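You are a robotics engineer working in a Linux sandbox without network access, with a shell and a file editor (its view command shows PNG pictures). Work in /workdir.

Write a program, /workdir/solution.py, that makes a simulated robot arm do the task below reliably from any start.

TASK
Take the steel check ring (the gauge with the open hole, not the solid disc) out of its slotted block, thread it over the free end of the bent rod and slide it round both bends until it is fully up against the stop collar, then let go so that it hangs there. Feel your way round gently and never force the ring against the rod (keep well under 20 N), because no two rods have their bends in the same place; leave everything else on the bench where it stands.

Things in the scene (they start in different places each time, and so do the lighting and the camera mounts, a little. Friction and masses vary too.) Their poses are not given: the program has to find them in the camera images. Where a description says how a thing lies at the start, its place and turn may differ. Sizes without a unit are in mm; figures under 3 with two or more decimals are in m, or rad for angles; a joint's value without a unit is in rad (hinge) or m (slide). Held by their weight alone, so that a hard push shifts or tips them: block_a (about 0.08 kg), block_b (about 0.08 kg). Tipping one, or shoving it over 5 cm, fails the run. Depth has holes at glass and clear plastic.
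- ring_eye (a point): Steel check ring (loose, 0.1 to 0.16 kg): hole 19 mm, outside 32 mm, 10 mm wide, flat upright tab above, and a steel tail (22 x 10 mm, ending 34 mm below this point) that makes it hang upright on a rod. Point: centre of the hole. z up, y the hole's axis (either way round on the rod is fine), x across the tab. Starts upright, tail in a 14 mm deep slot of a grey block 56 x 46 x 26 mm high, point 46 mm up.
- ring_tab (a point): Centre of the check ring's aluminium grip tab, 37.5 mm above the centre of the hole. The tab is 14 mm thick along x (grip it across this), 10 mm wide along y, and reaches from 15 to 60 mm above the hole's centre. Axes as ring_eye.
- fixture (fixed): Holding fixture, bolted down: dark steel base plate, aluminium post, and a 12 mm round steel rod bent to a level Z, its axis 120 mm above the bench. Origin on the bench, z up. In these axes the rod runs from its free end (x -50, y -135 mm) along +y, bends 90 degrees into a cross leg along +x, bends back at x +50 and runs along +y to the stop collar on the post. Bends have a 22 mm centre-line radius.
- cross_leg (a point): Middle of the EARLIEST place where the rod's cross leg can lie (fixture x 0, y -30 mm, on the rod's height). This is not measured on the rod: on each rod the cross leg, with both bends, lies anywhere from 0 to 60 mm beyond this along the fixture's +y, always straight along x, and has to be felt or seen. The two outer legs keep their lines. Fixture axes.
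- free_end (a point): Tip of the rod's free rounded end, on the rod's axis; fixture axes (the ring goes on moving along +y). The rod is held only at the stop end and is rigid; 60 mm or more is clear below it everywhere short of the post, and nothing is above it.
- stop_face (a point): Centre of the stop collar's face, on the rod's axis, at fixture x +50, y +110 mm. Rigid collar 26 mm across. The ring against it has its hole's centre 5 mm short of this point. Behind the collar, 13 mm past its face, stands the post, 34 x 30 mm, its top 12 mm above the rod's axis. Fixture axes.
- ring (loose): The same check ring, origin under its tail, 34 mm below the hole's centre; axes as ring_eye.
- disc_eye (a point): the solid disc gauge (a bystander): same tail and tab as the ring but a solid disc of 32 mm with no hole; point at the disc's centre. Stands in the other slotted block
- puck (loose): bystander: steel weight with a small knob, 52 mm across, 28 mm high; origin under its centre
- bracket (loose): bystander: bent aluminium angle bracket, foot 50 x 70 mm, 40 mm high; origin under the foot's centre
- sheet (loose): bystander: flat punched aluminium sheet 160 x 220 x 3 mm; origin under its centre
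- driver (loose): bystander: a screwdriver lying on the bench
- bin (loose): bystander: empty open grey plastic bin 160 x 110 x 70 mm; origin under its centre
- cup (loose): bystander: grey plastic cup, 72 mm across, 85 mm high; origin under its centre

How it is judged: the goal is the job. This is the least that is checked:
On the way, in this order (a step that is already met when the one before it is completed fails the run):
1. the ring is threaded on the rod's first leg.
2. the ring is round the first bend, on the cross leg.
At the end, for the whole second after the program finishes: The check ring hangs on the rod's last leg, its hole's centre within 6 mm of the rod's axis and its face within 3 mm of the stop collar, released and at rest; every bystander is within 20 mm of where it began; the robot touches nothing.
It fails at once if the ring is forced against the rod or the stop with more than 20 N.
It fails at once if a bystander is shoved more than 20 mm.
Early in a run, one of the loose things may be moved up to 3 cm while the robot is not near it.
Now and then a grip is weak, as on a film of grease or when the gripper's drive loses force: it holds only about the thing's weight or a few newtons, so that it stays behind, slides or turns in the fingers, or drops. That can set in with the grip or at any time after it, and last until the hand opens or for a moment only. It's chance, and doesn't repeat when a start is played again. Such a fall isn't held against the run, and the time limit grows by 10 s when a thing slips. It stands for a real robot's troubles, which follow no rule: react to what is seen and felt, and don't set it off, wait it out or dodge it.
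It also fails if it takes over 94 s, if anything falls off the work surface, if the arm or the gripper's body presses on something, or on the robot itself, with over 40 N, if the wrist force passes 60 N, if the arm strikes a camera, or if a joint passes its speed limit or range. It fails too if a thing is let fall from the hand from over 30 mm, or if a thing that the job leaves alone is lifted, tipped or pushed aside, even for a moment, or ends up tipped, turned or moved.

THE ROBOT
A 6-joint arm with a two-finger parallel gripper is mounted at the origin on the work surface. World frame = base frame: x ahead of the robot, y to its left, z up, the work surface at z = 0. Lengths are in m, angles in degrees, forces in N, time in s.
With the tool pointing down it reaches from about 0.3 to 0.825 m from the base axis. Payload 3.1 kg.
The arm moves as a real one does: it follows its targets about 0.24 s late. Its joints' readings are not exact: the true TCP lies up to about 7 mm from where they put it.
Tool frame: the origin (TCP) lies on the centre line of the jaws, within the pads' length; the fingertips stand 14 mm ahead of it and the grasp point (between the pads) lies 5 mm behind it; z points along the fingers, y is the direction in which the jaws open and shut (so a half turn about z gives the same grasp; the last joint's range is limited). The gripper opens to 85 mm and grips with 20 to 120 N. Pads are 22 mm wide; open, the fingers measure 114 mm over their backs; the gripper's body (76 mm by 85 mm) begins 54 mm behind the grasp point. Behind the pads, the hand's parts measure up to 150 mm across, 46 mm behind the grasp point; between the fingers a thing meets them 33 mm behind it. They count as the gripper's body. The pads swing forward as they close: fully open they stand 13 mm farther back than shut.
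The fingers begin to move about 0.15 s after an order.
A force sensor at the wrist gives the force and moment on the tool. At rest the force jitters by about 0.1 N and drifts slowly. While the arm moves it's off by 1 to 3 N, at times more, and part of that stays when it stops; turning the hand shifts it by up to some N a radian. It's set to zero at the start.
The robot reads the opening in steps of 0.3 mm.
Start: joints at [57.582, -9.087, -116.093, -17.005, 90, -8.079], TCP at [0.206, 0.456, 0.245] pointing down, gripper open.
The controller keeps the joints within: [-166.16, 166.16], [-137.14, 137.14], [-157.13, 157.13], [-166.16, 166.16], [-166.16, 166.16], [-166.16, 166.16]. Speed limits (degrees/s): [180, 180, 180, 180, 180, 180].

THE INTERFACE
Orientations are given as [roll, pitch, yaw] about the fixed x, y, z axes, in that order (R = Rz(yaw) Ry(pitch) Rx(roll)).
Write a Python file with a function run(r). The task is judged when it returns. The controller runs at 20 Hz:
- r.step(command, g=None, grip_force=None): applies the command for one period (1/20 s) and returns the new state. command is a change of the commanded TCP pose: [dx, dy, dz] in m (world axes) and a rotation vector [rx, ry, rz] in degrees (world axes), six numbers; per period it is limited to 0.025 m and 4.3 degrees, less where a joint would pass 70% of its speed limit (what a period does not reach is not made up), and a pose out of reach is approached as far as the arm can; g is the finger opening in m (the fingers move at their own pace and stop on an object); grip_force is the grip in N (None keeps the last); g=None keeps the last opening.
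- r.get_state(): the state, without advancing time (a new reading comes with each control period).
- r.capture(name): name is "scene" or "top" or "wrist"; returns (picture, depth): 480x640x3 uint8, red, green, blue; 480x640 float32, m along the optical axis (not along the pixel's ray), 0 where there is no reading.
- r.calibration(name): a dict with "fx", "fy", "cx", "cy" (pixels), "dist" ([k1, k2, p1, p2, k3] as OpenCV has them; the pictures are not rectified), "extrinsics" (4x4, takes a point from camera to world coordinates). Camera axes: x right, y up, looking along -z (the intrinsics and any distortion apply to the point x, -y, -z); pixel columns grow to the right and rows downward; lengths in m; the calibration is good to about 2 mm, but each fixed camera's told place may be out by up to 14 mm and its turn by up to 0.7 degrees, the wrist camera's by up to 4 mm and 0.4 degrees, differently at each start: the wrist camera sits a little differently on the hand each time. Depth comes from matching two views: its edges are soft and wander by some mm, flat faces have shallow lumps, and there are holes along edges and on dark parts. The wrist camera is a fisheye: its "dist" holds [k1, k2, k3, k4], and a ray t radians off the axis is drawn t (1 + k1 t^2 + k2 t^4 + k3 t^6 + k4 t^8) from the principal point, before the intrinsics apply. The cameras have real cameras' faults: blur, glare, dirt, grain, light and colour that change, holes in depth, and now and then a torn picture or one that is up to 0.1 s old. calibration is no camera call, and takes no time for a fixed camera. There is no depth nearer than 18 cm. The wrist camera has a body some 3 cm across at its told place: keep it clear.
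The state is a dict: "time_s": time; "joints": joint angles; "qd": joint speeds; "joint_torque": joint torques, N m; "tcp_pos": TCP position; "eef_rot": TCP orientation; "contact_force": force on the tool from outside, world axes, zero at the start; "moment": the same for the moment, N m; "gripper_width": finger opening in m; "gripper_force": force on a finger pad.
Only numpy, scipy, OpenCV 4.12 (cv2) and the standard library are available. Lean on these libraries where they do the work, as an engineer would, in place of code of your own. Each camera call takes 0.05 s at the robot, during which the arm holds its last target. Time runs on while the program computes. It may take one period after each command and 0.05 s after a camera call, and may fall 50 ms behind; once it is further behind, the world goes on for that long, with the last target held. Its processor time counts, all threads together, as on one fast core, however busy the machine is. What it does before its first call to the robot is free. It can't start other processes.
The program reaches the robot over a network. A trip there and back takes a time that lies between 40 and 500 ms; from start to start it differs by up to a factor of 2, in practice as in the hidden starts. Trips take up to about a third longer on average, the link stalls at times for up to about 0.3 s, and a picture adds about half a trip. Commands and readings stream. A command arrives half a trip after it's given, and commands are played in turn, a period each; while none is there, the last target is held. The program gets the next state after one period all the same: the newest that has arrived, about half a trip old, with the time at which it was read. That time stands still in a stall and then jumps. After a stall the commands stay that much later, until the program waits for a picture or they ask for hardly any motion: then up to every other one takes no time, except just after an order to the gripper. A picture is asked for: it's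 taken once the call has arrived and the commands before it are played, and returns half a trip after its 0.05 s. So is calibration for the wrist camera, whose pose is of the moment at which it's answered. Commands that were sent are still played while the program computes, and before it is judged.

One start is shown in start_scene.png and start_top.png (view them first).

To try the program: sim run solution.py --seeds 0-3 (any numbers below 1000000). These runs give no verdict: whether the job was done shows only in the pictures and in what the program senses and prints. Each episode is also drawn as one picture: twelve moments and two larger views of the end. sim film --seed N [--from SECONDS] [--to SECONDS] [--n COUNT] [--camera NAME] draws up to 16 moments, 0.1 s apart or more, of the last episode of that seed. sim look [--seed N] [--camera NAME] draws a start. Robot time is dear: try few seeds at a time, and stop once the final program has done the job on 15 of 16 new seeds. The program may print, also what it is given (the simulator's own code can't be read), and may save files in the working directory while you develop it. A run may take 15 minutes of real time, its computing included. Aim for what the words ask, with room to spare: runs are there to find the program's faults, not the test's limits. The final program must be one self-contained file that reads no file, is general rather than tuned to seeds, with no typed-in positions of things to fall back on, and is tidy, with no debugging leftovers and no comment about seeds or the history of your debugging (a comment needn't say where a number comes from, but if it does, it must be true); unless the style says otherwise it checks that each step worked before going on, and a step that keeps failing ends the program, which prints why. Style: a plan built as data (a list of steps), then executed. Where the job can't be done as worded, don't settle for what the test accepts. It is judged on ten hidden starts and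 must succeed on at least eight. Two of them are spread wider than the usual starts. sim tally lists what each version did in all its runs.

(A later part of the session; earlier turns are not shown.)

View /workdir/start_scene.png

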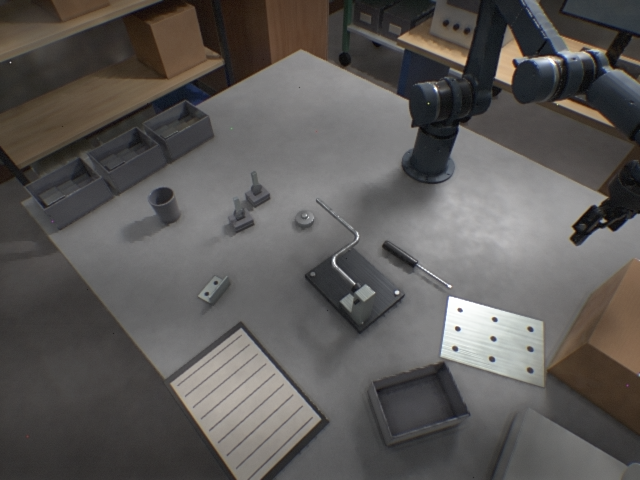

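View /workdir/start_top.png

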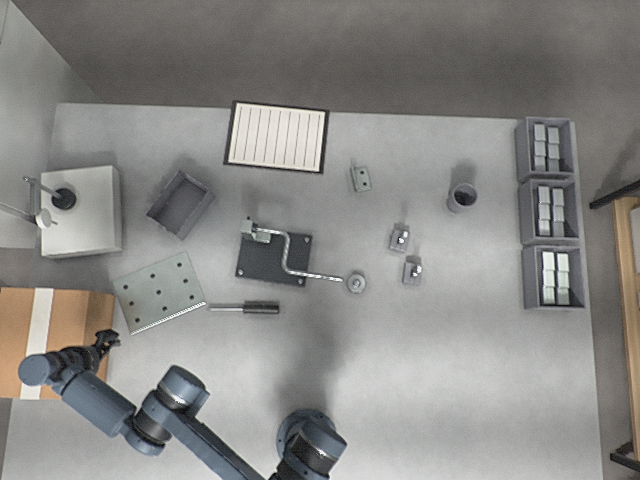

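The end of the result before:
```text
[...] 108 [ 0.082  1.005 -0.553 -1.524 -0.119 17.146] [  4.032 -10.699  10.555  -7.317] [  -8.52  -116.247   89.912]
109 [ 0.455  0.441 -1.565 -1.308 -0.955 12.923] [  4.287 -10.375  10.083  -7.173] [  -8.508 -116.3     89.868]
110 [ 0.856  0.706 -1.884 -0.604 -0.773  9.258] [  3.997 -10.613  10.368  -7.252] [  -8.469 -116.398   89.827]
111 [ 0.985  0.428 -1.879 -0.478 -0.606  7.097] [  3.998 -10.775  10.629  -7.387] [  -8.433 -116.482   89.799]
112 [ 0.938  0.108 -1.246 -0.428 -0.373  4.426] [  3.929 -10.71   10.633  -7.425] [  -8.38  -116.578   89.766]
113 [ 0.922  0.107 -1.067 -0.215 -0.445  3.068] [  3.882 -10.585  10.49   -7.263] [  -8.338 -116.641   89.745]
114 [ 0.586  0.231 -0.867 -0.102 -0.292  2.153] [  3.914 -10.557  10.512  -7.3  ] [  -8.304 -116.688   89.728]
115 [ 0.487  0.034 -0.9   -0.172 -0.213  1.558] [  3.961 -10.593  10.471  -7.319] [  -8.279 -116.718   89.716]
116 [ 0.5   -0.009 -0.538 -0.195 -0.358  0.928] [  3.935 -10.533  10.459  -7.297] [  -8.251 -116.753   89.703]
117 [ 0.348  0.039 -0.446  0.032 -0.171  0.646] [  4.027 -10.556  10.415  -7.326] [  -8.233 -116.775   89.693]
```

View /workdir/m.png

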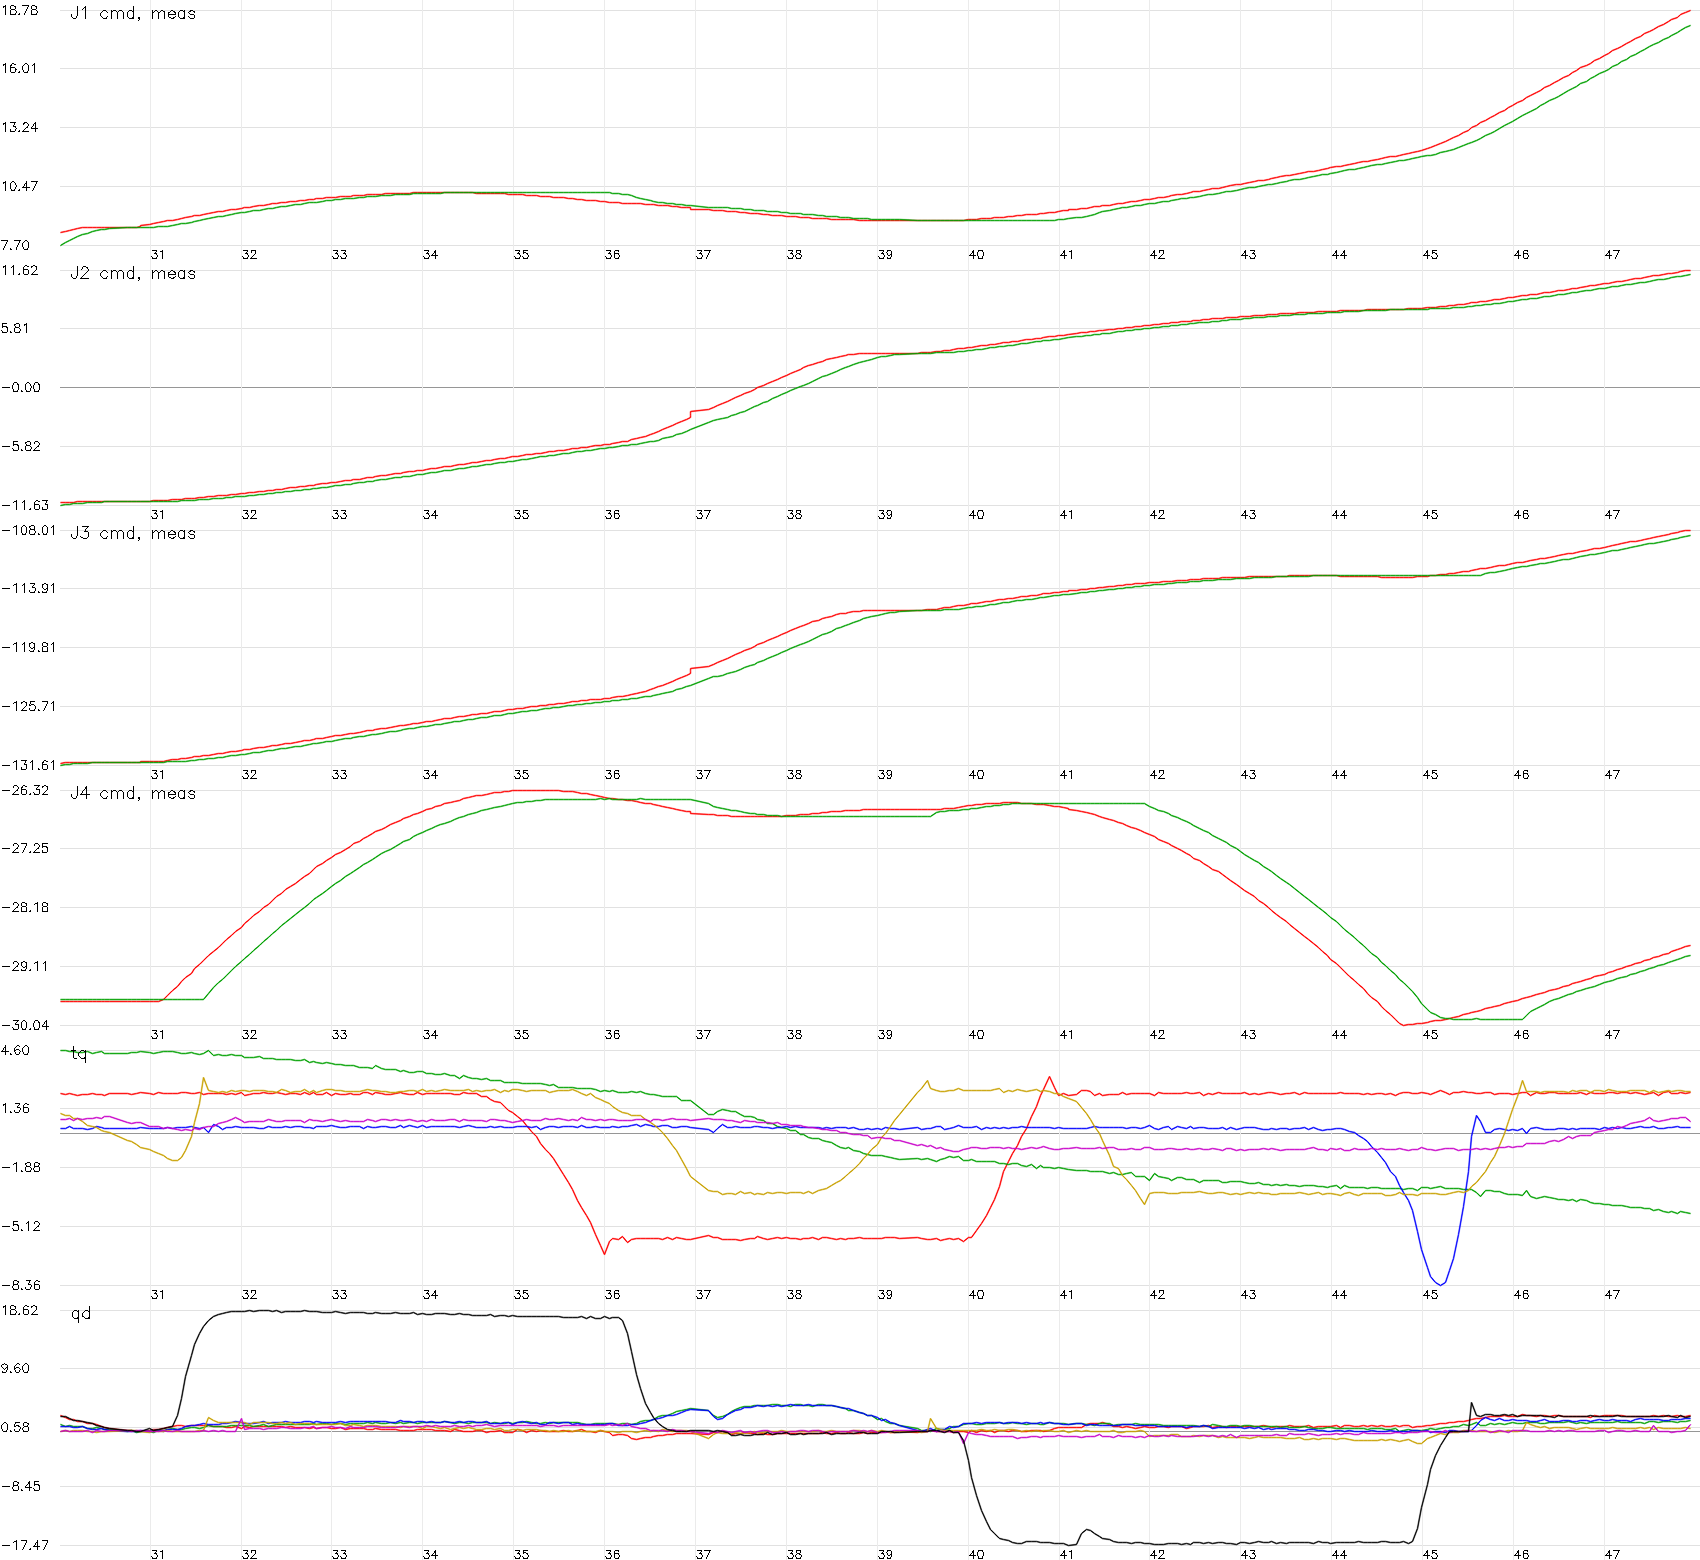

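```bash
cd /workdir; python3 - <<'E'
s=open('solution.py').read()
def rep(a,b):
    global s
    assert s.count(a)==1,(s.count(a),a); s=s.replace(a,b)
def span(a,b,new):
    global s
    i=s.index(a);j=s.index(b,i);s=s[:i]+new+s[j:]
rep("TIP_Y, CROSS_Y, CROSS_RANGE, STOP_Y = -0.135, -0.030, 0.060, 0.110","TIP_Y, CROSS_Y, CROSS_RANGE, STOP_Y, POST_Y = -0.135, -0.030, 0.060, 0.110, 0.123")
rep('''LEG_SPEED, BEND_SPEED, ENTRY_SPEED, TOUCH_SPEED, PATH_ACCEL = 0.024, 0.007, 0.010, 0.0015, 0.025
''','''LEG_SPEED, ENTRY_SPEED, TOUCH_SPEED, PATH_ACCEL = 0.028, 0.010, 0.0015, 0.03
BEND_SPEED = 0.0055     # with the wrist turning much faster, the arm strays some mm from its path
''')
rep("GRIP_FORCE = 30.0\n","GRIP_FORCE, FIRM_GRIP = 30.0, 70.0\n")
rep("WIDE, AJAR = 0.085, 0.042\n","WIDE, AJAR, NARROW = 0.085, 0.042, 0.030\nFINGER_AHEAD, PAD_HALF = 0.014, 0.011\n")
rep('''
# The fixture, in its own axes''','''HAND_BOXES = np.array([     # lower and upper corners in tool axes, fingers NARROW, with a margin
    [[-0.014, -0.034, -0.040], [0.014, 0.034, 0.016]],      # fingers
    [[-0.025, -0.075, -0.110], [0.025, 0.075, -0.035]],     # their linkage
    [[-0.044, -0.050, -0.150], [0.044, 0.050, -0.054]],     # gripper body
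    [[0.040, -0.012, -0.155], [0.100, 0.042, -0.105]],      # camera
    [[-0.060, -0.060, -0.290], [0.060, 0.060, -0.150]]])    # wrist

# The fixture, in its own axes''')
span("    # The band fixes where","    origin = rod.origin + slide",'''    # The band fixes where the bends are; the post's face then fixes how far the collar is from them.
    rod = model(q)
    x, y, z = rod.local(np.vstack(corrected([view.points_near(rod.at(rod.length)[0], 0.06) for view in views], q[3:]))).T
    face = y[(np.abs(x - LEG_X) < 0.011) & (np.abs(z - 0.082) < 0.018) & (np.abs(y - POST_Y) < 0.018)]
    if len(face) < 50:
        raise StepFailed("the post is not in view")
    slide = np.median(face) - POST_Y
''')
rep('''def hole_depth(view, gauge):''','''def fallen_ring(points):
    """The ring, lying any way, among points that were not there before; or None."""
    best = 250, None
    for group in sorted(clusters(points, 0.004), key=len)[-6:]:
        if len(group) < best[0] or np.ptp(group, axis=0).max() > 0.13:
            continue
        middle = (np.percentile(group, 2, axis=0) + np.percentile(group, 98, axis=0)) / 2
        long, wide, thin = np.linalg.svd(group - group.mean(0), full_matrices=False)[2]
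        guesses = [Ring(middle - z * (TAB_TOP - TAIL_END) / 2 - up(0.002), np.c_[x, np.cross(z, x), z])
                   for z in (long, -long) for x in (wide, thin)]
        ring, on_ring = fit_ring(group, guesses, "xyz")
        if on_ring.sum() > max(best[0], 0.65 * len(group)) and np.ptp(group[on_ring] @ ring.axes[:, 2]) > 0.06:
            best = on_ring.sum(), ring
    return best[1]


def hand_is_clear(pose, obstacles):
    """Whether the hand can come straight down to the pose."""
    for height in np.arange(0, 0.13, 0.02):
        if joints_for(pose + np.r_[up(height), 0, 0]) is None:
            return False
        local = (obstacles - pose[:3] - up(height)) @ hand_axes(pose)
        if any(np.all((local > low) & (local < high), axis=1).sum() > 3 for low, high in HAND_BOXES):
            return False
    return True


def hole_depth(view, gauge):''')
rep('''        return self.grid[near & ~smeared].astype(float)
''','''        return self.grid[near & ~smeared].astype(float)

    def things(self):
        """Points on whatever stands on the bench."""
        points = self.points_near(self.eye, 0.4)
        return points[points[:, 2] > self.floor + 0.004]
''')
rep("self.r, self.target, self.opening = r, start_pose(), WIDE","self.r, self.target, self.opening, self.grip_force = r, start_pose(), WIDE, GRIP_FORCE")
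rep("self.opening, GRIP_FORCE)","self.opening, self.grip_force)")
rep('''    def travel(self, pose, clear_z, stop=None):''','''    def travel(self, pose, clear_z, **options):''')
rep("*([pose] if pose[2] < clear_z else []), stop=stop)","*([pose] if pose[2] < clear_z else []), **options)")
rep('''    def grip(self, opening):''','''    def grip(self, opening, force=GRIP_FORCE):''')
rep('''        self.opening = opening
''','''        self.opening, self.grip_force = opening, force
''')
rep('''        self.rod, self.places = None, []
        self.ring = None ''','''        self.rod, self.places = None, []
        self.bench_views = []       # the bench before the ring was taken
        self.obstacles = None       # points on everything but the ring, once it has fallen
        self.ring = None ''')
rep('''        self.rod, mount_error = fit_rod(views, rod)
''','''        self.rod, mount_error = fit_rod(views, rod)
        self.bench_views = views[1:]
''')
rep('''                view = robot.look()
                gauge =''','''                view = robot.look()
                self.bench_views.append(view)
                gauge =''')
span("        arrived = (robot.move","        seen = arrived",'''        clear_z = self.rod.origin[2] + CARRY_Z + GRIP_ABOVE
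        arrived = (robot.move(robot.shifted(up(0.010)), speed=0.05, stop=dropped)
                   and robot.travel(self.pose_on_rod(self.s), clear_z, speed=0.28, stop=dropped))
''')
span("    def find_fallen_ring(self):","    # -- along the rod",'''    # -- a ring that has fallen

    def find_fallen_ring(self):
        """Look round under the hand for something new on the bench that has the ring's shape."""
        robot = self.robot
        robot.opening = WIDE
        place, yaw = np.r_[robot.state["tcp_pos"][:2], SURVEY_Z], robot.target[3]
        before = np.vstack([view.things()[::2] for view in self.bench_views])
        before = before[(norm(before[:, :2] - self.ring.centre[:2]) > 0.025) | (before[:, 2] < self.ring.centre[2] - 0.016)]
        known, seen = cKDTree(before), []
        for ahead, sideways in ((-0.03, 0), (0.0, np.pi / 2), (-0.16, 0), (0.08, 0)):
            robot.travel(pose_over(place + ahead * heading(yaw), yaw - sideways), SURVEY_Z)
            view = robot.look()
            seen.append(view.things())
            new = seen[-1][np.isinf(known.query(seen[-1], distance_upper_bound=0.005)[0])]
            ring = fallen_ring(new[new[:, 2] < view.floor + 0.113])
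            if ring:
                things = np.vstack([before, *seen])
                things = things[ring_distance((things - ring.centre) @ ring.axes) > 0.005]
                self.ring, self.obstacles = ring, things[norm(things[:, :2] - ring.centre[:2]) < 0.4][::4]
                return
        raise StepFailed("the ring is nowhere to be seen")

    def plan_standing(self):
        """A slanting grip on the lying ring's tab, and a free spot where tilting the hand stands it up."""
        ring, floor = self.ring, self.rod.origin[2]
        to_eye = -ring.axes[:, 2]
        yaw, swing = np.arctan2(to_eye[1], to_eye[0]), np.arccos(-to_eye[2])
        tab = ring.centre + 0.042 * ring.axes[:, 2]
        near = cKDTree(self.obstacles[:, :2])
        grid = np.mgrid[-0.16:0.17:0.04, -0.16:0.17:0.04].reshape(2, -1).T
        spots = [spot for spot in tab[:2] + grid[np.argsort(norm(grid))]
                 if 0.36 < norm(spot) < 0.7 and len(near.query_ball_point(spot, 0.055)) < 4]
        for share in (0.42, 0.3, 0.15):
            slant = share * swing
            corner = FINGER_AHEAD * np.cos(slant) + PAD_HALF * np.sin(slant)
            for sign in (1, -1):
                grasp = hand_pose(tab + up(corner - HALF_WIDTH), yaw + (sign < 0) * np.pi, sign * slant)
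                if not hand_is_clear(grasp + np.r_[up(0.003), 0, 0], self.obstacles):
                    continue
                tail = (ring.centre + TAIL_END * to_eye - grasp[:3]) @ hand_axes(grasp)
                for spot, spin in product(spots[:8], np.radians([0, 45, -45, 90, -90])):
                    stand = np.array([0, 0, 0, grasp[3] + spin, sign * (slant - swing)])
                    stand[:3] = np.r_[spot, floor] - hand_axes(stand) @ tail
                    raised = [np.r_[pose[:2], SURVEY_Z, pose[3:]] for pose in (grasp, stand)]
                    if (hand_is_clear(stand, self.obstacles)
                            and all(joints_for(pose) is not None for pose in np.linspace(*raised, 9))):
                        return grasp, stand, spot
        raise StepFailed("there is no room for the hand round the fallen ring")

    def stand_ring_up(self):
        robot = self.robot
        if self.ring.axes[2, 2] > 0.95:
            return
        grasp, stand, spot = self.plan_standing()
        high = self.rod.origin[2] + CARRY_Z + GRIP_ABOVE

        def touch_down(pose):
            robot.travel(pose + np.r_[up(0.007), 0, 0], high)
            robot.settle(0.001)
            robot.tare()
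            return robot.creep(up(-1), 0.013, 0.005, 2.0)

        robot.opening = NARROW
        touch = touch_down(grasp)
        if touch is not None:
            robot.move(robot.shifted(up(touch[2] + 0.002 - robot.target[2])))
            robot.settle(0.001, 0.6)
        robot.grip(0.0, FIRM_GRIP)
        stood = robot.width() > HALF_WIDTH and touch_down(stand) is not None and robot.width() > HALF_WIDTH
        robot.grip(NARROW)
        robot.move(robot.shifted(up(0.08)))
        robot.opening = WIDE
        if not stood:
            raise StepFailed("the lying ring got away", "find fallen ring")
        level_axis = np.argmin(np.abs(self.ring.axes[2, :2]))
        self.ring = upright(np.r_[spot, self.rod.origin[2] + TAIL_END], stand[3] + level_axis * np.pi / 2)

''')
rep("from collections import deque, namedtuple\n","from collections import deque, namedtuple\nfrom itertools import product\n")
span("    def slip_error(self):","    def slide(",'''    def check_grip(self):
        """A ring that has moved in the fingers is taken again, once it is on the rod."""
        if self.s > self.rod.length - COLLAR_SHADOW:
            return
        seen, threaded = self.see_held_ring(), self.s > 2 * HALF_WIDTH
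        if not seen or (threaded and (differ(seen, self.held, 0.0025, 0.07) or differ(seen, GOOD_GRIP, 0.007, 0.15))):
            raise StepFailed("the ring slipped in the fingers", "take ring on rod")
        if not threaded:
            self.held = seen

''')
span("    def has_slipped(self","    # -- taking the ring","")
rep('''class Job:''','''def differ(held, other, shift, angle):
    return norm(held.centre - other.centre) > shift or abs(lean(held) - lean(other)) > angle


class Job:''')
rep("                raise self.slip_error()\n",'                raise StepFailed("the ring slipped out of the fingers", "take ring on rod")\n')
span("        touch = robot.creep(along","    def hanging_ring",'''        touch = robot.creep(along, 0.006, TOUCH_SPEED, 0.8)
        if touch is not None:
            robot.move(robot.shifted(along * ((touch - robot.target[:3]) @ along)))
            robot.settle(0.001, 0.5)
        self.let_go()

''')
rep('''    def let_go(self):
        """Open and rise clear of the tab."""
        self.robot.grip(AJAR)
        self.robot.move(self.robot.shifted(up(LOOK_ABOVE - GRIP_ABOVE)), speed=0.15)
''','''    def let_go(self):
        """Open and rise clear of the tab."""
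        if self.robot.opening < WIDE:
            self.robot.grip(AJAR)
            self.robot.move(self.robot.shifted(up(LOOK_ABOVE - GRIP_ABOVE)), speed=0.15)
''')
rep('''        self.robot.move(self.pose_on_rod(self.s), speed=0.01)
''','''        self.robot.move(self.pose_on_rod(self.s), speed=0.01)
        self.robot.settle()
''')
span("    def check_result(self):","Step = namedtuple",'''    def check_result(self):
        ring = self.hanging_ring()
        if not ring:
            raise StepFailed("the ring is not seen on the rod")
        gap = STOP_Y - HALF_WIDTH - self.rod.local(ring.centre)[1]
        if gap > 0.002:
            raise StepFailed(f"the ring hangs {1000 * gap:.1f} mm short of the collar", "take ring on rod")
        print(f"The ring hangs {1000 * gap:.1f} mm from the collar, as the camera sees it.")


''')
rep('''    Step("thread", Job.slide, (0, 0.025)),
    Step("first leg", Job.slide, (1, -0.002)),''','''    Step("thread", Job.slide, (1, -0.002)),''')
rep("(5, -HALF_WIDTH - 0.003)","(5, -HALF_WIDTH - 0.002)")
rep('''    Step("find fallen ring", Job.find_fallen_ring, then="pick"),''','''    Step("find fallen ring", Job.find_fallen_ring),
    Step("stand ring up", Job.stand_ring_up, then="pick"),''')
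rep('''    print("The ring hangs against the collar.")\n''','')
open('solution.py','w').write(s)
E
cat > swing.py <<'E'
def _swing(job):
    for i in range(14):
        g=job.hanging_ring.__func__(job) if 0 else None
        a=job.r.capture('wrist');job.robot.step(job.robot.target)
PLAN.insert([p.name for p in PLAN].index('check result')+1,Step('swing',_swing,then='done'))
i=[p.name for p in PLAN].index('check result');PLAN[i]=PLAN[i]._replace(then=None)
E
cat solution.py devtail.py swing.py > dev.py; sim run dev.py --seeds 3-5 | grep -v 'fit_ring ((array(\[ *-\?[0-9]\.';  python3 vl.py 12 95
```

View /workdir/m.png

```text
seed 3: ran (62.35 s, 0.28 s of it while the program computed)
  peaks (forces smoothed over 0.04 s; joint_speed as a share of its limit): {'wrist_N': 5.82, 'joint_speed': 0.44}
  printed:
      0.0 s  survey: ok
           fit_rod (array([483.74, 174.41,  25.02,   6.76]), array([ 0.42, -0.11,  5.59]), [np.float64(-0.67), np.float64(-0.56), np.float64(-0.41)])
      8.4 s  measure rod: ok
           fit_ring ((array([ 632.53, -239.62,   44.49]), array([-0., -0.,  1.]), 102), 744, 848)
           hole_depth -0.8
           fit_ring ((array([ 464.68, -323.42,   45.18]), array([-0.,  0.,  1.]), 101), 785, 807)
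           hole_depth 9.4
     12.3 s  find ring: ok
           fit_ring ((array([ 465.26, -323.58,   44.93]), array([-0., -0.,  1.]), 103), 708, 731)
     17.9 s  pick: ok
     23.0 s  carry: ok
     29.3 s  thread: ok
     39.1 s  first bend: ok
     50.0 s  second bend: ok
     51.5 s  last stretch: ok
           creep (array([ 51.2 , 105.76, 118.31]), array([ 0.24, -1.43, -0.08]))
     57.5 s  seat: ok
           fit_ring ((array([533.34, 281.8 , 115.12]), array([ 0.01, -0.01,  1.  ]), 91), 378, 390)
    The ring hangs -1.1 mm from the collar, as the camera sees it.
     58.4 s  check result: ok
     60.9 s  swing: ok
    key 2947204
seed 4: ran (61.99 s, 0.23 s of it while the program computed)
  peaks (forces smoothed over 0.04 s; joint_speed as a share of its limit): {'wrist_N': 2.49, 'joint_speed': 0.45}
  printed:
      0.0 s  survey: ok
           fit_rod (array([ 537.63,    8.44, -203.6 ,   12.32]), array([0.3 , 0.15, 8.84]), [np.float64(-6.5), np.float64(-6.47), np.float64(-6.33)])
      9.2 s  measure rod: ok
           fit_ring ((array([ 486.52, -206.26,   39.8 ]), array([ 0., -0.,  1.]), 109), 738, 809)
           hole_depth -0.4
           fit_ring ((array([ 545.01, -306.26,   39.4 ]), array([-0., -0.,  1.]), 85), 757, 783)
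           hole_depth 8.8
     12.2 s  find ring: ok
           fit_ring ((array([ 545.49, -305.81,   39.28]), array([-0., -0.,  1.]), 85), 711, 731)
     17.7 s  pick: ok
     22.1 s  carry: ok
     28.8 s  thread: ok
     38.6 s  first bend: ok
     49.3 s  second bend: ok
     50.8 s  last stretch: ok
           creep None
     56.8 s  seat: ok
           fit_ring ((array([607.32,  99.75, 109.57]), array([ 0.01, -0.01,  1.  ]), 78), 362, 373)
    The ring hangs 1.5 mm from the collar, as the camera sees it.
     57.9 s  check result: ok
     60.6 s  swing: ok
    key 2668757
seed 5: ran (61.14 s, 0.27 s of it while the program computed)
  peaks (forces smoothed over 0.04 s; joint_speed as a share of its limit): {'wrist_N': 7.1, 'joint_speed': 0.43}
  printed:
      0.0 s  survey: ok
           fit_rod (array([523.31,  -4.78,  84.36,  -0.27]), array([-1.32, -0.74,  2.53]), [np.float64(-6.76), np.float64(-6.71), np.float64(-6.57)])
      9.7 s  measure rod: ok
           fit_ring ((array([ 589.84, -230.04,   39.5 ]), array([-0.,  0.,  1.]), 97), 671, 755)
           hole_depth 0.3
           fit_ring ((array([ 566.03, -313.78,   39.6 ]), array([0., 0., 1.]), 75), 772, 790)
           hole_depth 10.0
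     12.7 s  find ring: ok
           fit_ring ((array([ 565.77, -313.61,   39.72]), array([0., 0., 1.]), 75), 691, 718)
     18.4 s  pick: ok
     22.4 s  carry: ok
     28.8 s  thread: ok
     38.6 s  first bend: ok
     49.7 s  second bend: ok
     51.2 s  last stretch: ok
           creep (array([ 50.07, 103.92, 117.9 ]), array([ 0.49, -2.01, -0.16]))
     55.8 s  seat: ok
           fit_ring ((array([565.85, 103.06, 110.36]), array([ 0., -0.,  1.]), 95), 372, 395)
    The ring hangs 1.1 mm from the collar, as the camera sees it.
     56.9 s  check result: ok
     59.6 s  swing: ok
    key 2782862
seed 3 drawn, picture: /workdir/pics/film_23_3.png
seed 4 drawn, picture: /workdir/pics/film_23_4.png
seed 5 drawn, picture: /workdir/pics/film_23_5.png
3 run
[0.09532443 0.12988195 0.18588195 0.22043947 0.32611504]
```

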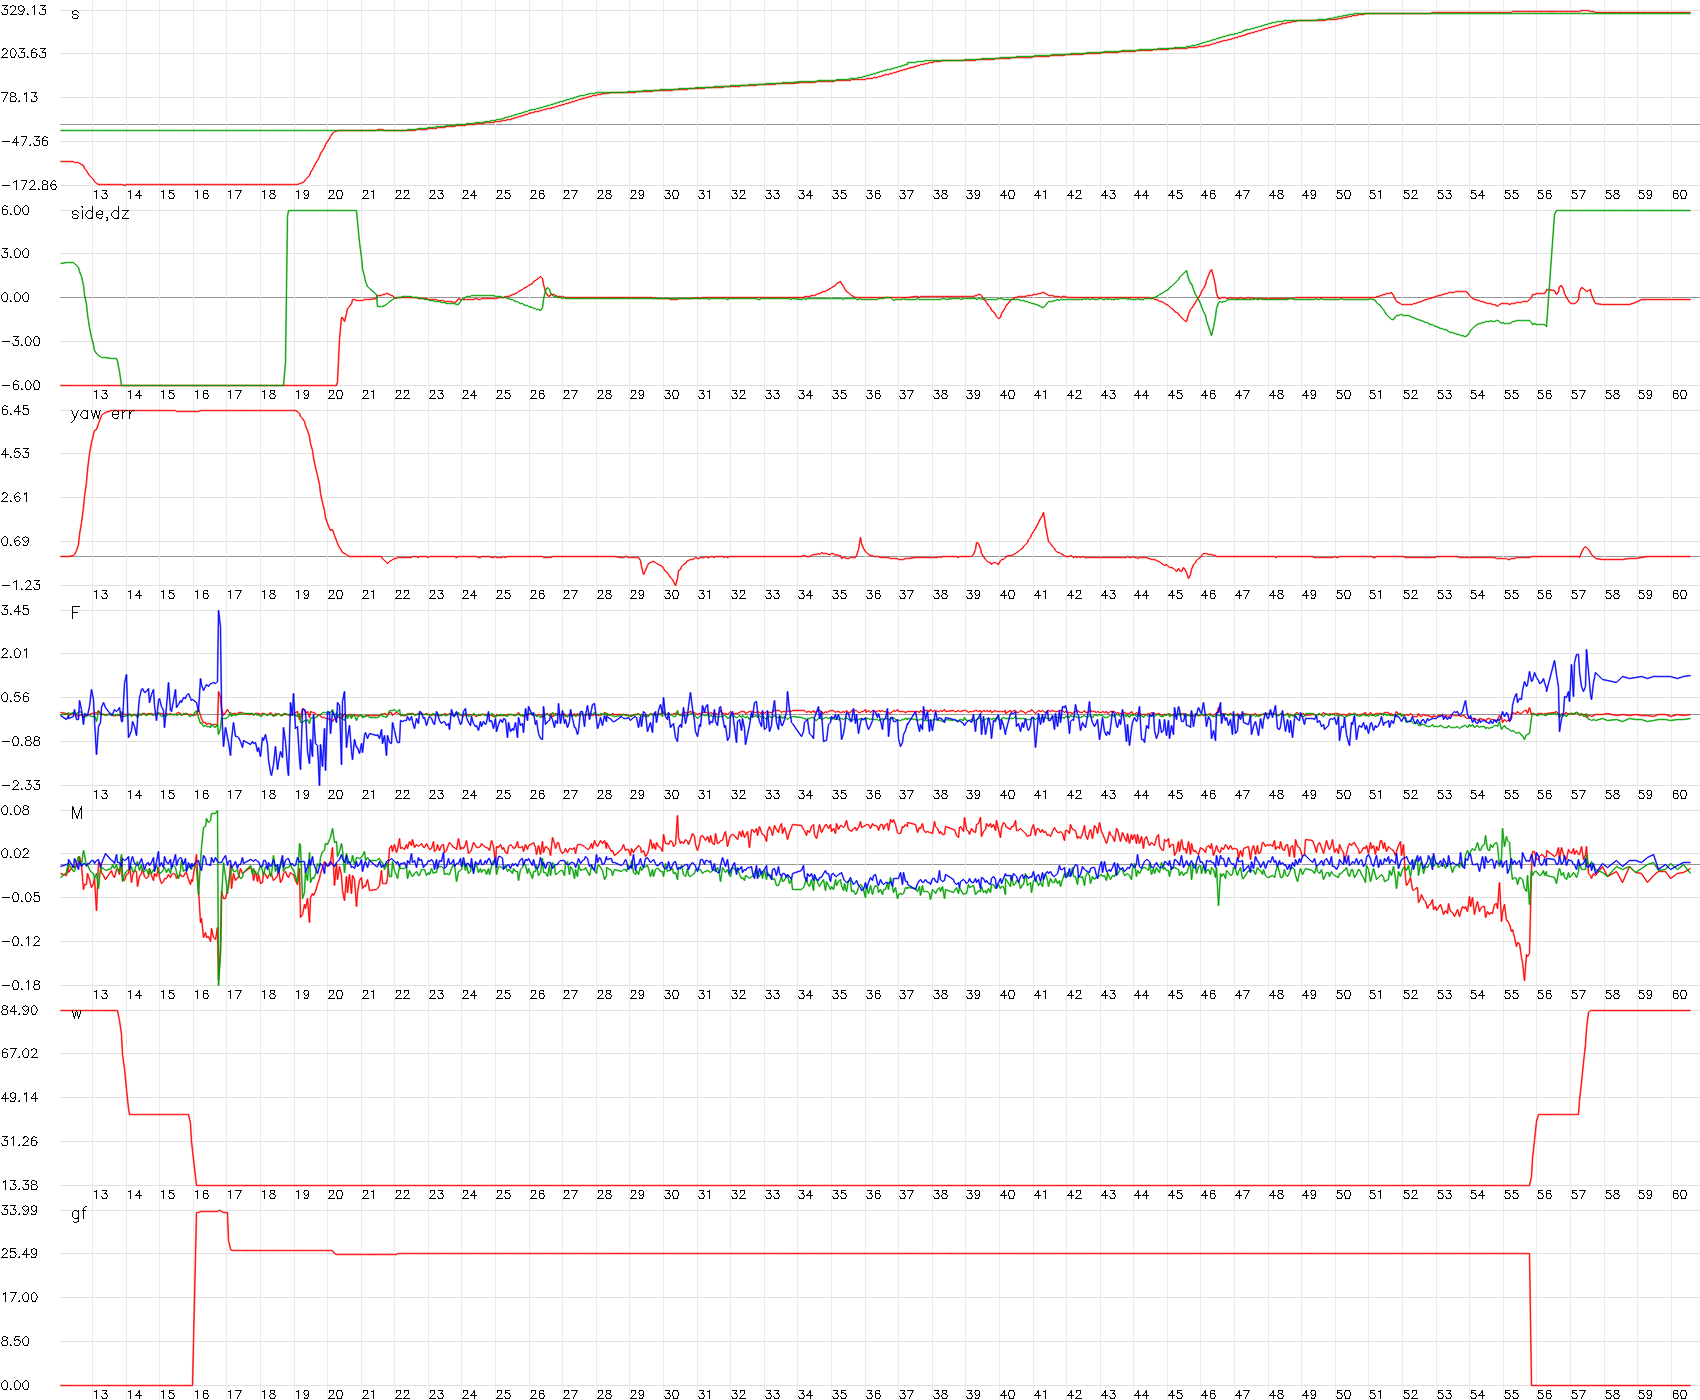

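```bash
cd /workdir; cat > ve.py <<'E'
from vl import *
np.set_printoptions(precision=2,suppress=True,linewidth=200)
def view(D,k,mount='mount'):
    n,(im,dep),st,i=D['shots'][k];st=D['log'][min(i,len(D['log'])-1)][1]
    return View(dep,pixel_rays(D['cal']['wrist'],True),st['tcp_pos'],Rotation.from_euler('xyz',st['eef_rot'],degrees=True).as_matrix(),D[mount])
if __name__=='__main__':
  out=[];out2=[]
  for key in sys.argv[1:]:
    D=load(key);rod=Rod(*D['rod']);S=D['shots'];print(key,len(S),[ (np.round(l[4][0]*1e3,1).tolist(),round(lean(Ring(*l[4])),3)) for l in D['log'][400::300]])
    for k in range(len(S)):
        if S[k][0]!='wrist':continue
        v=view(D,k);x,y,z=rod.local(v.points_near(rod.at(rod.length)[0],.08)).T
        f=(abs(x-.05)<.011)&(abs(z-.082)<.018)&(abs(y-.123)<.018);b=(abs(x-.05)<.011)&(abs(z-.1)<.02)&(abs(y-.155)<.012);top=(abs(x-.05)<.011)&(z>.128)&(z<.136)&(y>.125)&(y<.17);tab=(z>.14)&(z<.17);tt=z>.173
        g=lambda m,q=50,a=y:round(np.percentile(a[m],q)*1e3,2) if m.sum()>20 else None
        if g(f) or g(b) or g(tab):print('  ',k,round(S[k][2]['time_s'],2),'front',g(f),'back',g(b),'topedge',g(top,99),'tabface',g(tab),'tabtop x',round(x[tt].mean()*1e3,2) if tt.sum()>20 else None)
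    out.append(cv2.resize(S[-1][1][0][190:290,245:335,::-1],None,fx=5,fy=5,interpolation=cv2.INTER_CUBIC))
    G=np.array([s[1][0][235:285,270:310].astype(float).mean(2) for s in S[-14:]]);out2.append(cv2.resize(np.clip(np.vstack([np.hstack(list(G[i:i+7]-G[-1])) for i in(0,7)])*3+128,0,255).astype(np.uint8),(450,200))[...,None].repeat(3,2))
  cv2.imwrite('m.png',np.vstack([np.hstack(out),np.hstack(out2)]))
E
python3 ve.py 2947204 2668757 2782862 2826216 2641790 | sed 's/np.float64//g'
```

View /workdir/m.png

```text
2947204 27 [([0.9, -0.1, 47.8], (0.003)), ([1.3, 0.2, 47.8], (-0.003)), ([1.3, 0.2, 47.8], (-0.003))]
   2 5.62 front 123.7 back None topedge 152.46 tabface None tabtop x None
   3 8.31 front 122.69 back None topedge None tabface None tabtop x None
   9 29.31 front 123.76 back None topedge None tabface None tabtop x None
   10 39.09 front 123.93 back None topedge None tabface None tabtop x None
   12 58.35 front None back None topedge 153.18 tabface 110.36 tabtop x 53.46
   13 58.52 front None back None topedge 153.19 tabface 110.62 tabtop x 55.09
   14 58.74 front None back None topedge 153.08 tabface 110.46 tabtop x 54.21
   15 58.92 front None back None topedge 153.02 tabface 110.58 tabtop x 53.86
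   16 59.09 front None back None topedge 153.3 tabface 110.6 tabtop x 54.45
   17 59.26 front None back None topedge 153.34 tabface 110.5 tabtop x 54.42
   18 59.45 front None back None topedge 153.58 tabface 110.33 tabtop x 52.46
   19 59.62 front None back None topedge 153.18 tabface 110.54 tabtop x 53.01
   20 59.79 front None back None topedge 152.98 tabface 110.3 tabtop x 53.71
   21 59.97 front None back None topedge 153.07 tabface 110.25 tabtop x 52.59
   22 60.13 front None back None topedge 153.58 tabface 110.54 tabtop x 54.52
   23 60.31 front None back None topedge 153.09 tabface 110.48 tabtop x 54.07
   24 60.48 front None back None topedge 153.19 tabface 110.47 tabtop x 51.92
   25 60.64 front None back None topedge 152.95 tabface 110.5 tabtop x 55.57
   26 60.83 front None back None topedge 153.0 tabface 110.45 tabtop x 52.6
2668757 27 [([3.4, 0.1, 48.4], (0.048)), ([3.4, 0.1, 48.4], (0.048)), ([3.4, 0.1, 48.4], (0.048))]
   2 6.44 front 121.98 back None topedge 149.93 tabface None tabtop x None
   3 9.14 front 123.22 back None topedge None tabface None tabtop x None
   9 28.71 front 122.82 back None topedge None tabface None tabtop x None
   10 38.58 front 122.46 back None topedge None tabface None tabtop x None
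   11 49.27 front None back 152.35 topedge None tabface None tabtop x None
   12 57.9 front None back None topedge 152.08 tabface 108.07 tabtop x 52.52
   13 58.09 front None back None topedge 152.1 tabface 107.79 tabtop x 53.3
   14 58.33 front None back None topedge 152.3 tabface 108.04 tabtop x 52.42
   15 58.51 front None back None topedge 151.96 tabface 107.64 tabtop x 52.01
   16 58.7 front None back None topedge 152.04 tabface 107.78 tabtop x 49.65
   17 58.87 front None back None topedge 152.28 tabface 108.12 tabtop x 51.16
   18 59.06 front None back None topedge 152.13 tabface 108.24 tabtop x 51.86
   19 59.23 front None back None topedge 152.19 tabface 107.87 tabtop x 50.28
   20 59.4 front None back None topedge 152.05 tabface 107.79 tabtop x 50.3
   21 59.58 front None back None topedge 152.01 tabface 107.93 tabtop x 50.14
   22 59.77 front None back None topedge 152.17 tabface 107.97 tabtop x 53.69
   23 59.95 front None back None topedge 152.09 tabface 108.0 tabtop x 51.32
   24 60.14 front None back None topedge 152.03 tabface 107.85 tabtop x 52.91
   25 60.33 front None back None topedge 152.01 tabface 107.79 tabtop x 52.52
   26 60.51 front None back None topedge 152.13 tabface 108.0 tabtop x 49.26
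2782862 27 [([0.3, 0.0, 47.7], (-0.005)), ([0.1, -0.1, 47.6], (0.003)), ([0.1, -0.1, 47.6], (0.003))]
   2 6.59 front 122.58 back None topedge 151.41 tabface None tabtop x None
   3 9.66 front 123.18 back None topedge None tabface None tabtop x None
   9 28.71 front 123.33 back None topedge None tabface None tabtop x None
   10 38.58 front 123.06 back None topedge None tabface None tabtop x None
   11 49.67 front None back 152.79 topedge None tabface None tabtop x None
   12 56.85 front None back None topedge 152.38 tabface 108.75 tabtop x 53.5
   13 57.03 front None back None topedge 152.5 tabface 108.66 tabtop x 54.18
   14 57.22 front None back None topedge 151.91 tabface 108.79 tabtop x 52.94
   15 57.42 front None back None topedge 152.43 tabface 108.67 tabtop x 52.78
   16 57.61 front None back None topedge 152.43 tabface 108.84 tabtop x 52.0
   17 57.8 front None back None topedge 152.41 tabface 108.72 tabtop x 52.72
   18 57.98 front None back None topedge 152.33 tabface 108.68 tabtop x 55.74
   19 58.17 front None back None topedge 152.44 tabface 109.05 tabtop x 54.82
   20 58.37 front None back None topedge 152.34 tabface 108.83 tabtop x 55.99
   21 58.55 front None back None topedge 151.85 tabface 108.67 tabtop x 55.56
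   22 58.75 front None back None topedge 151.82 tabface 108.79 tabtop x 53.19
   23 58.95 front None back None topedge 152.36 tabface 108.71 tabtop x 53.16
   24 59.13 front None back None topedge 152.03 tabface 108.77 tabtop x 52.96
   25 59.38 front None back None topedge 151.89 tabface 108.82 tabtop x 55.11
   26 59.57 front None back None topedge 152.23 tabface 108.77 tabtop x 54.54
2826216 14 [([0.3, -0.1, 47.8], (0.003)), ([0.1, -0.0, 47.7], (0.002)), ([0.1, -0.0, 47.7], (0.002))]
   2 6.83 front 122.23 back None topedge 150.34 tabface None tabtop x None
   3 9.58 front 122.36 back None topedge None tabface None tabtop x None
   10 33.27 front 122.13 back None topedge None tabface None tabtop x None
   11 42.13 front 122.13 back None topedge None tabface None tabtop x None
   12 51.08 front None back 151.67 topedge None tabface None tabtop x None
   13 60.16 front None back None topedge 151.2 tabface 107.95 tabtop x 55.44
2641790 13 [([0.2, -0.8, 47.9], (0.0)), ([0.2, -0.8, 47.9], (0.0)), ([0.2, -0.8, 47.9], (0.0))]
   2 6.36 front 120.91 back None topedge 148.77 tabface None tabtop x None
   3 9.07 front 120.56 back None topedge None tabface None tabtop x None
   9 29.02 front 121.47 back None topedge None tabface None tabtop x None
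   10 37.63 front 121.75 back None topedge None tabface None tabtop x None
   11 47.28 front None back 152.17 topedge None tabface None tabtop x None
   12 54.04 front None back None topedge 150.94 tabface 107.92 tabtop x 52.19
Traceback (most recent call last):
  File "/workdir/ve.py", line 17, in <module>
    G=np.array([s[1][0][235:285,270:310].astype(float).mean(2) for s in S[-14:]]);out2.append(cv2.resize(np.clip(np.vstack([np.hstack(list(G[i:i+7]-G[-1])) for i in(0,7)])*3+128,0,255).astype(np.uint8),(450,200))[...,None].repeat(3,2))
                                                                                                                 ~~~~~~~~~^^^^^^^^^^^^^^^^^^^^^^^^^^^^^^^^^^^^^^^^^^^^^^^^^
ValueError: all the input array dimensions except for the concatenation axis must match exactly, but along dimension 1, the array at index 0 has size 280 and the array at index 1 has size 240
```

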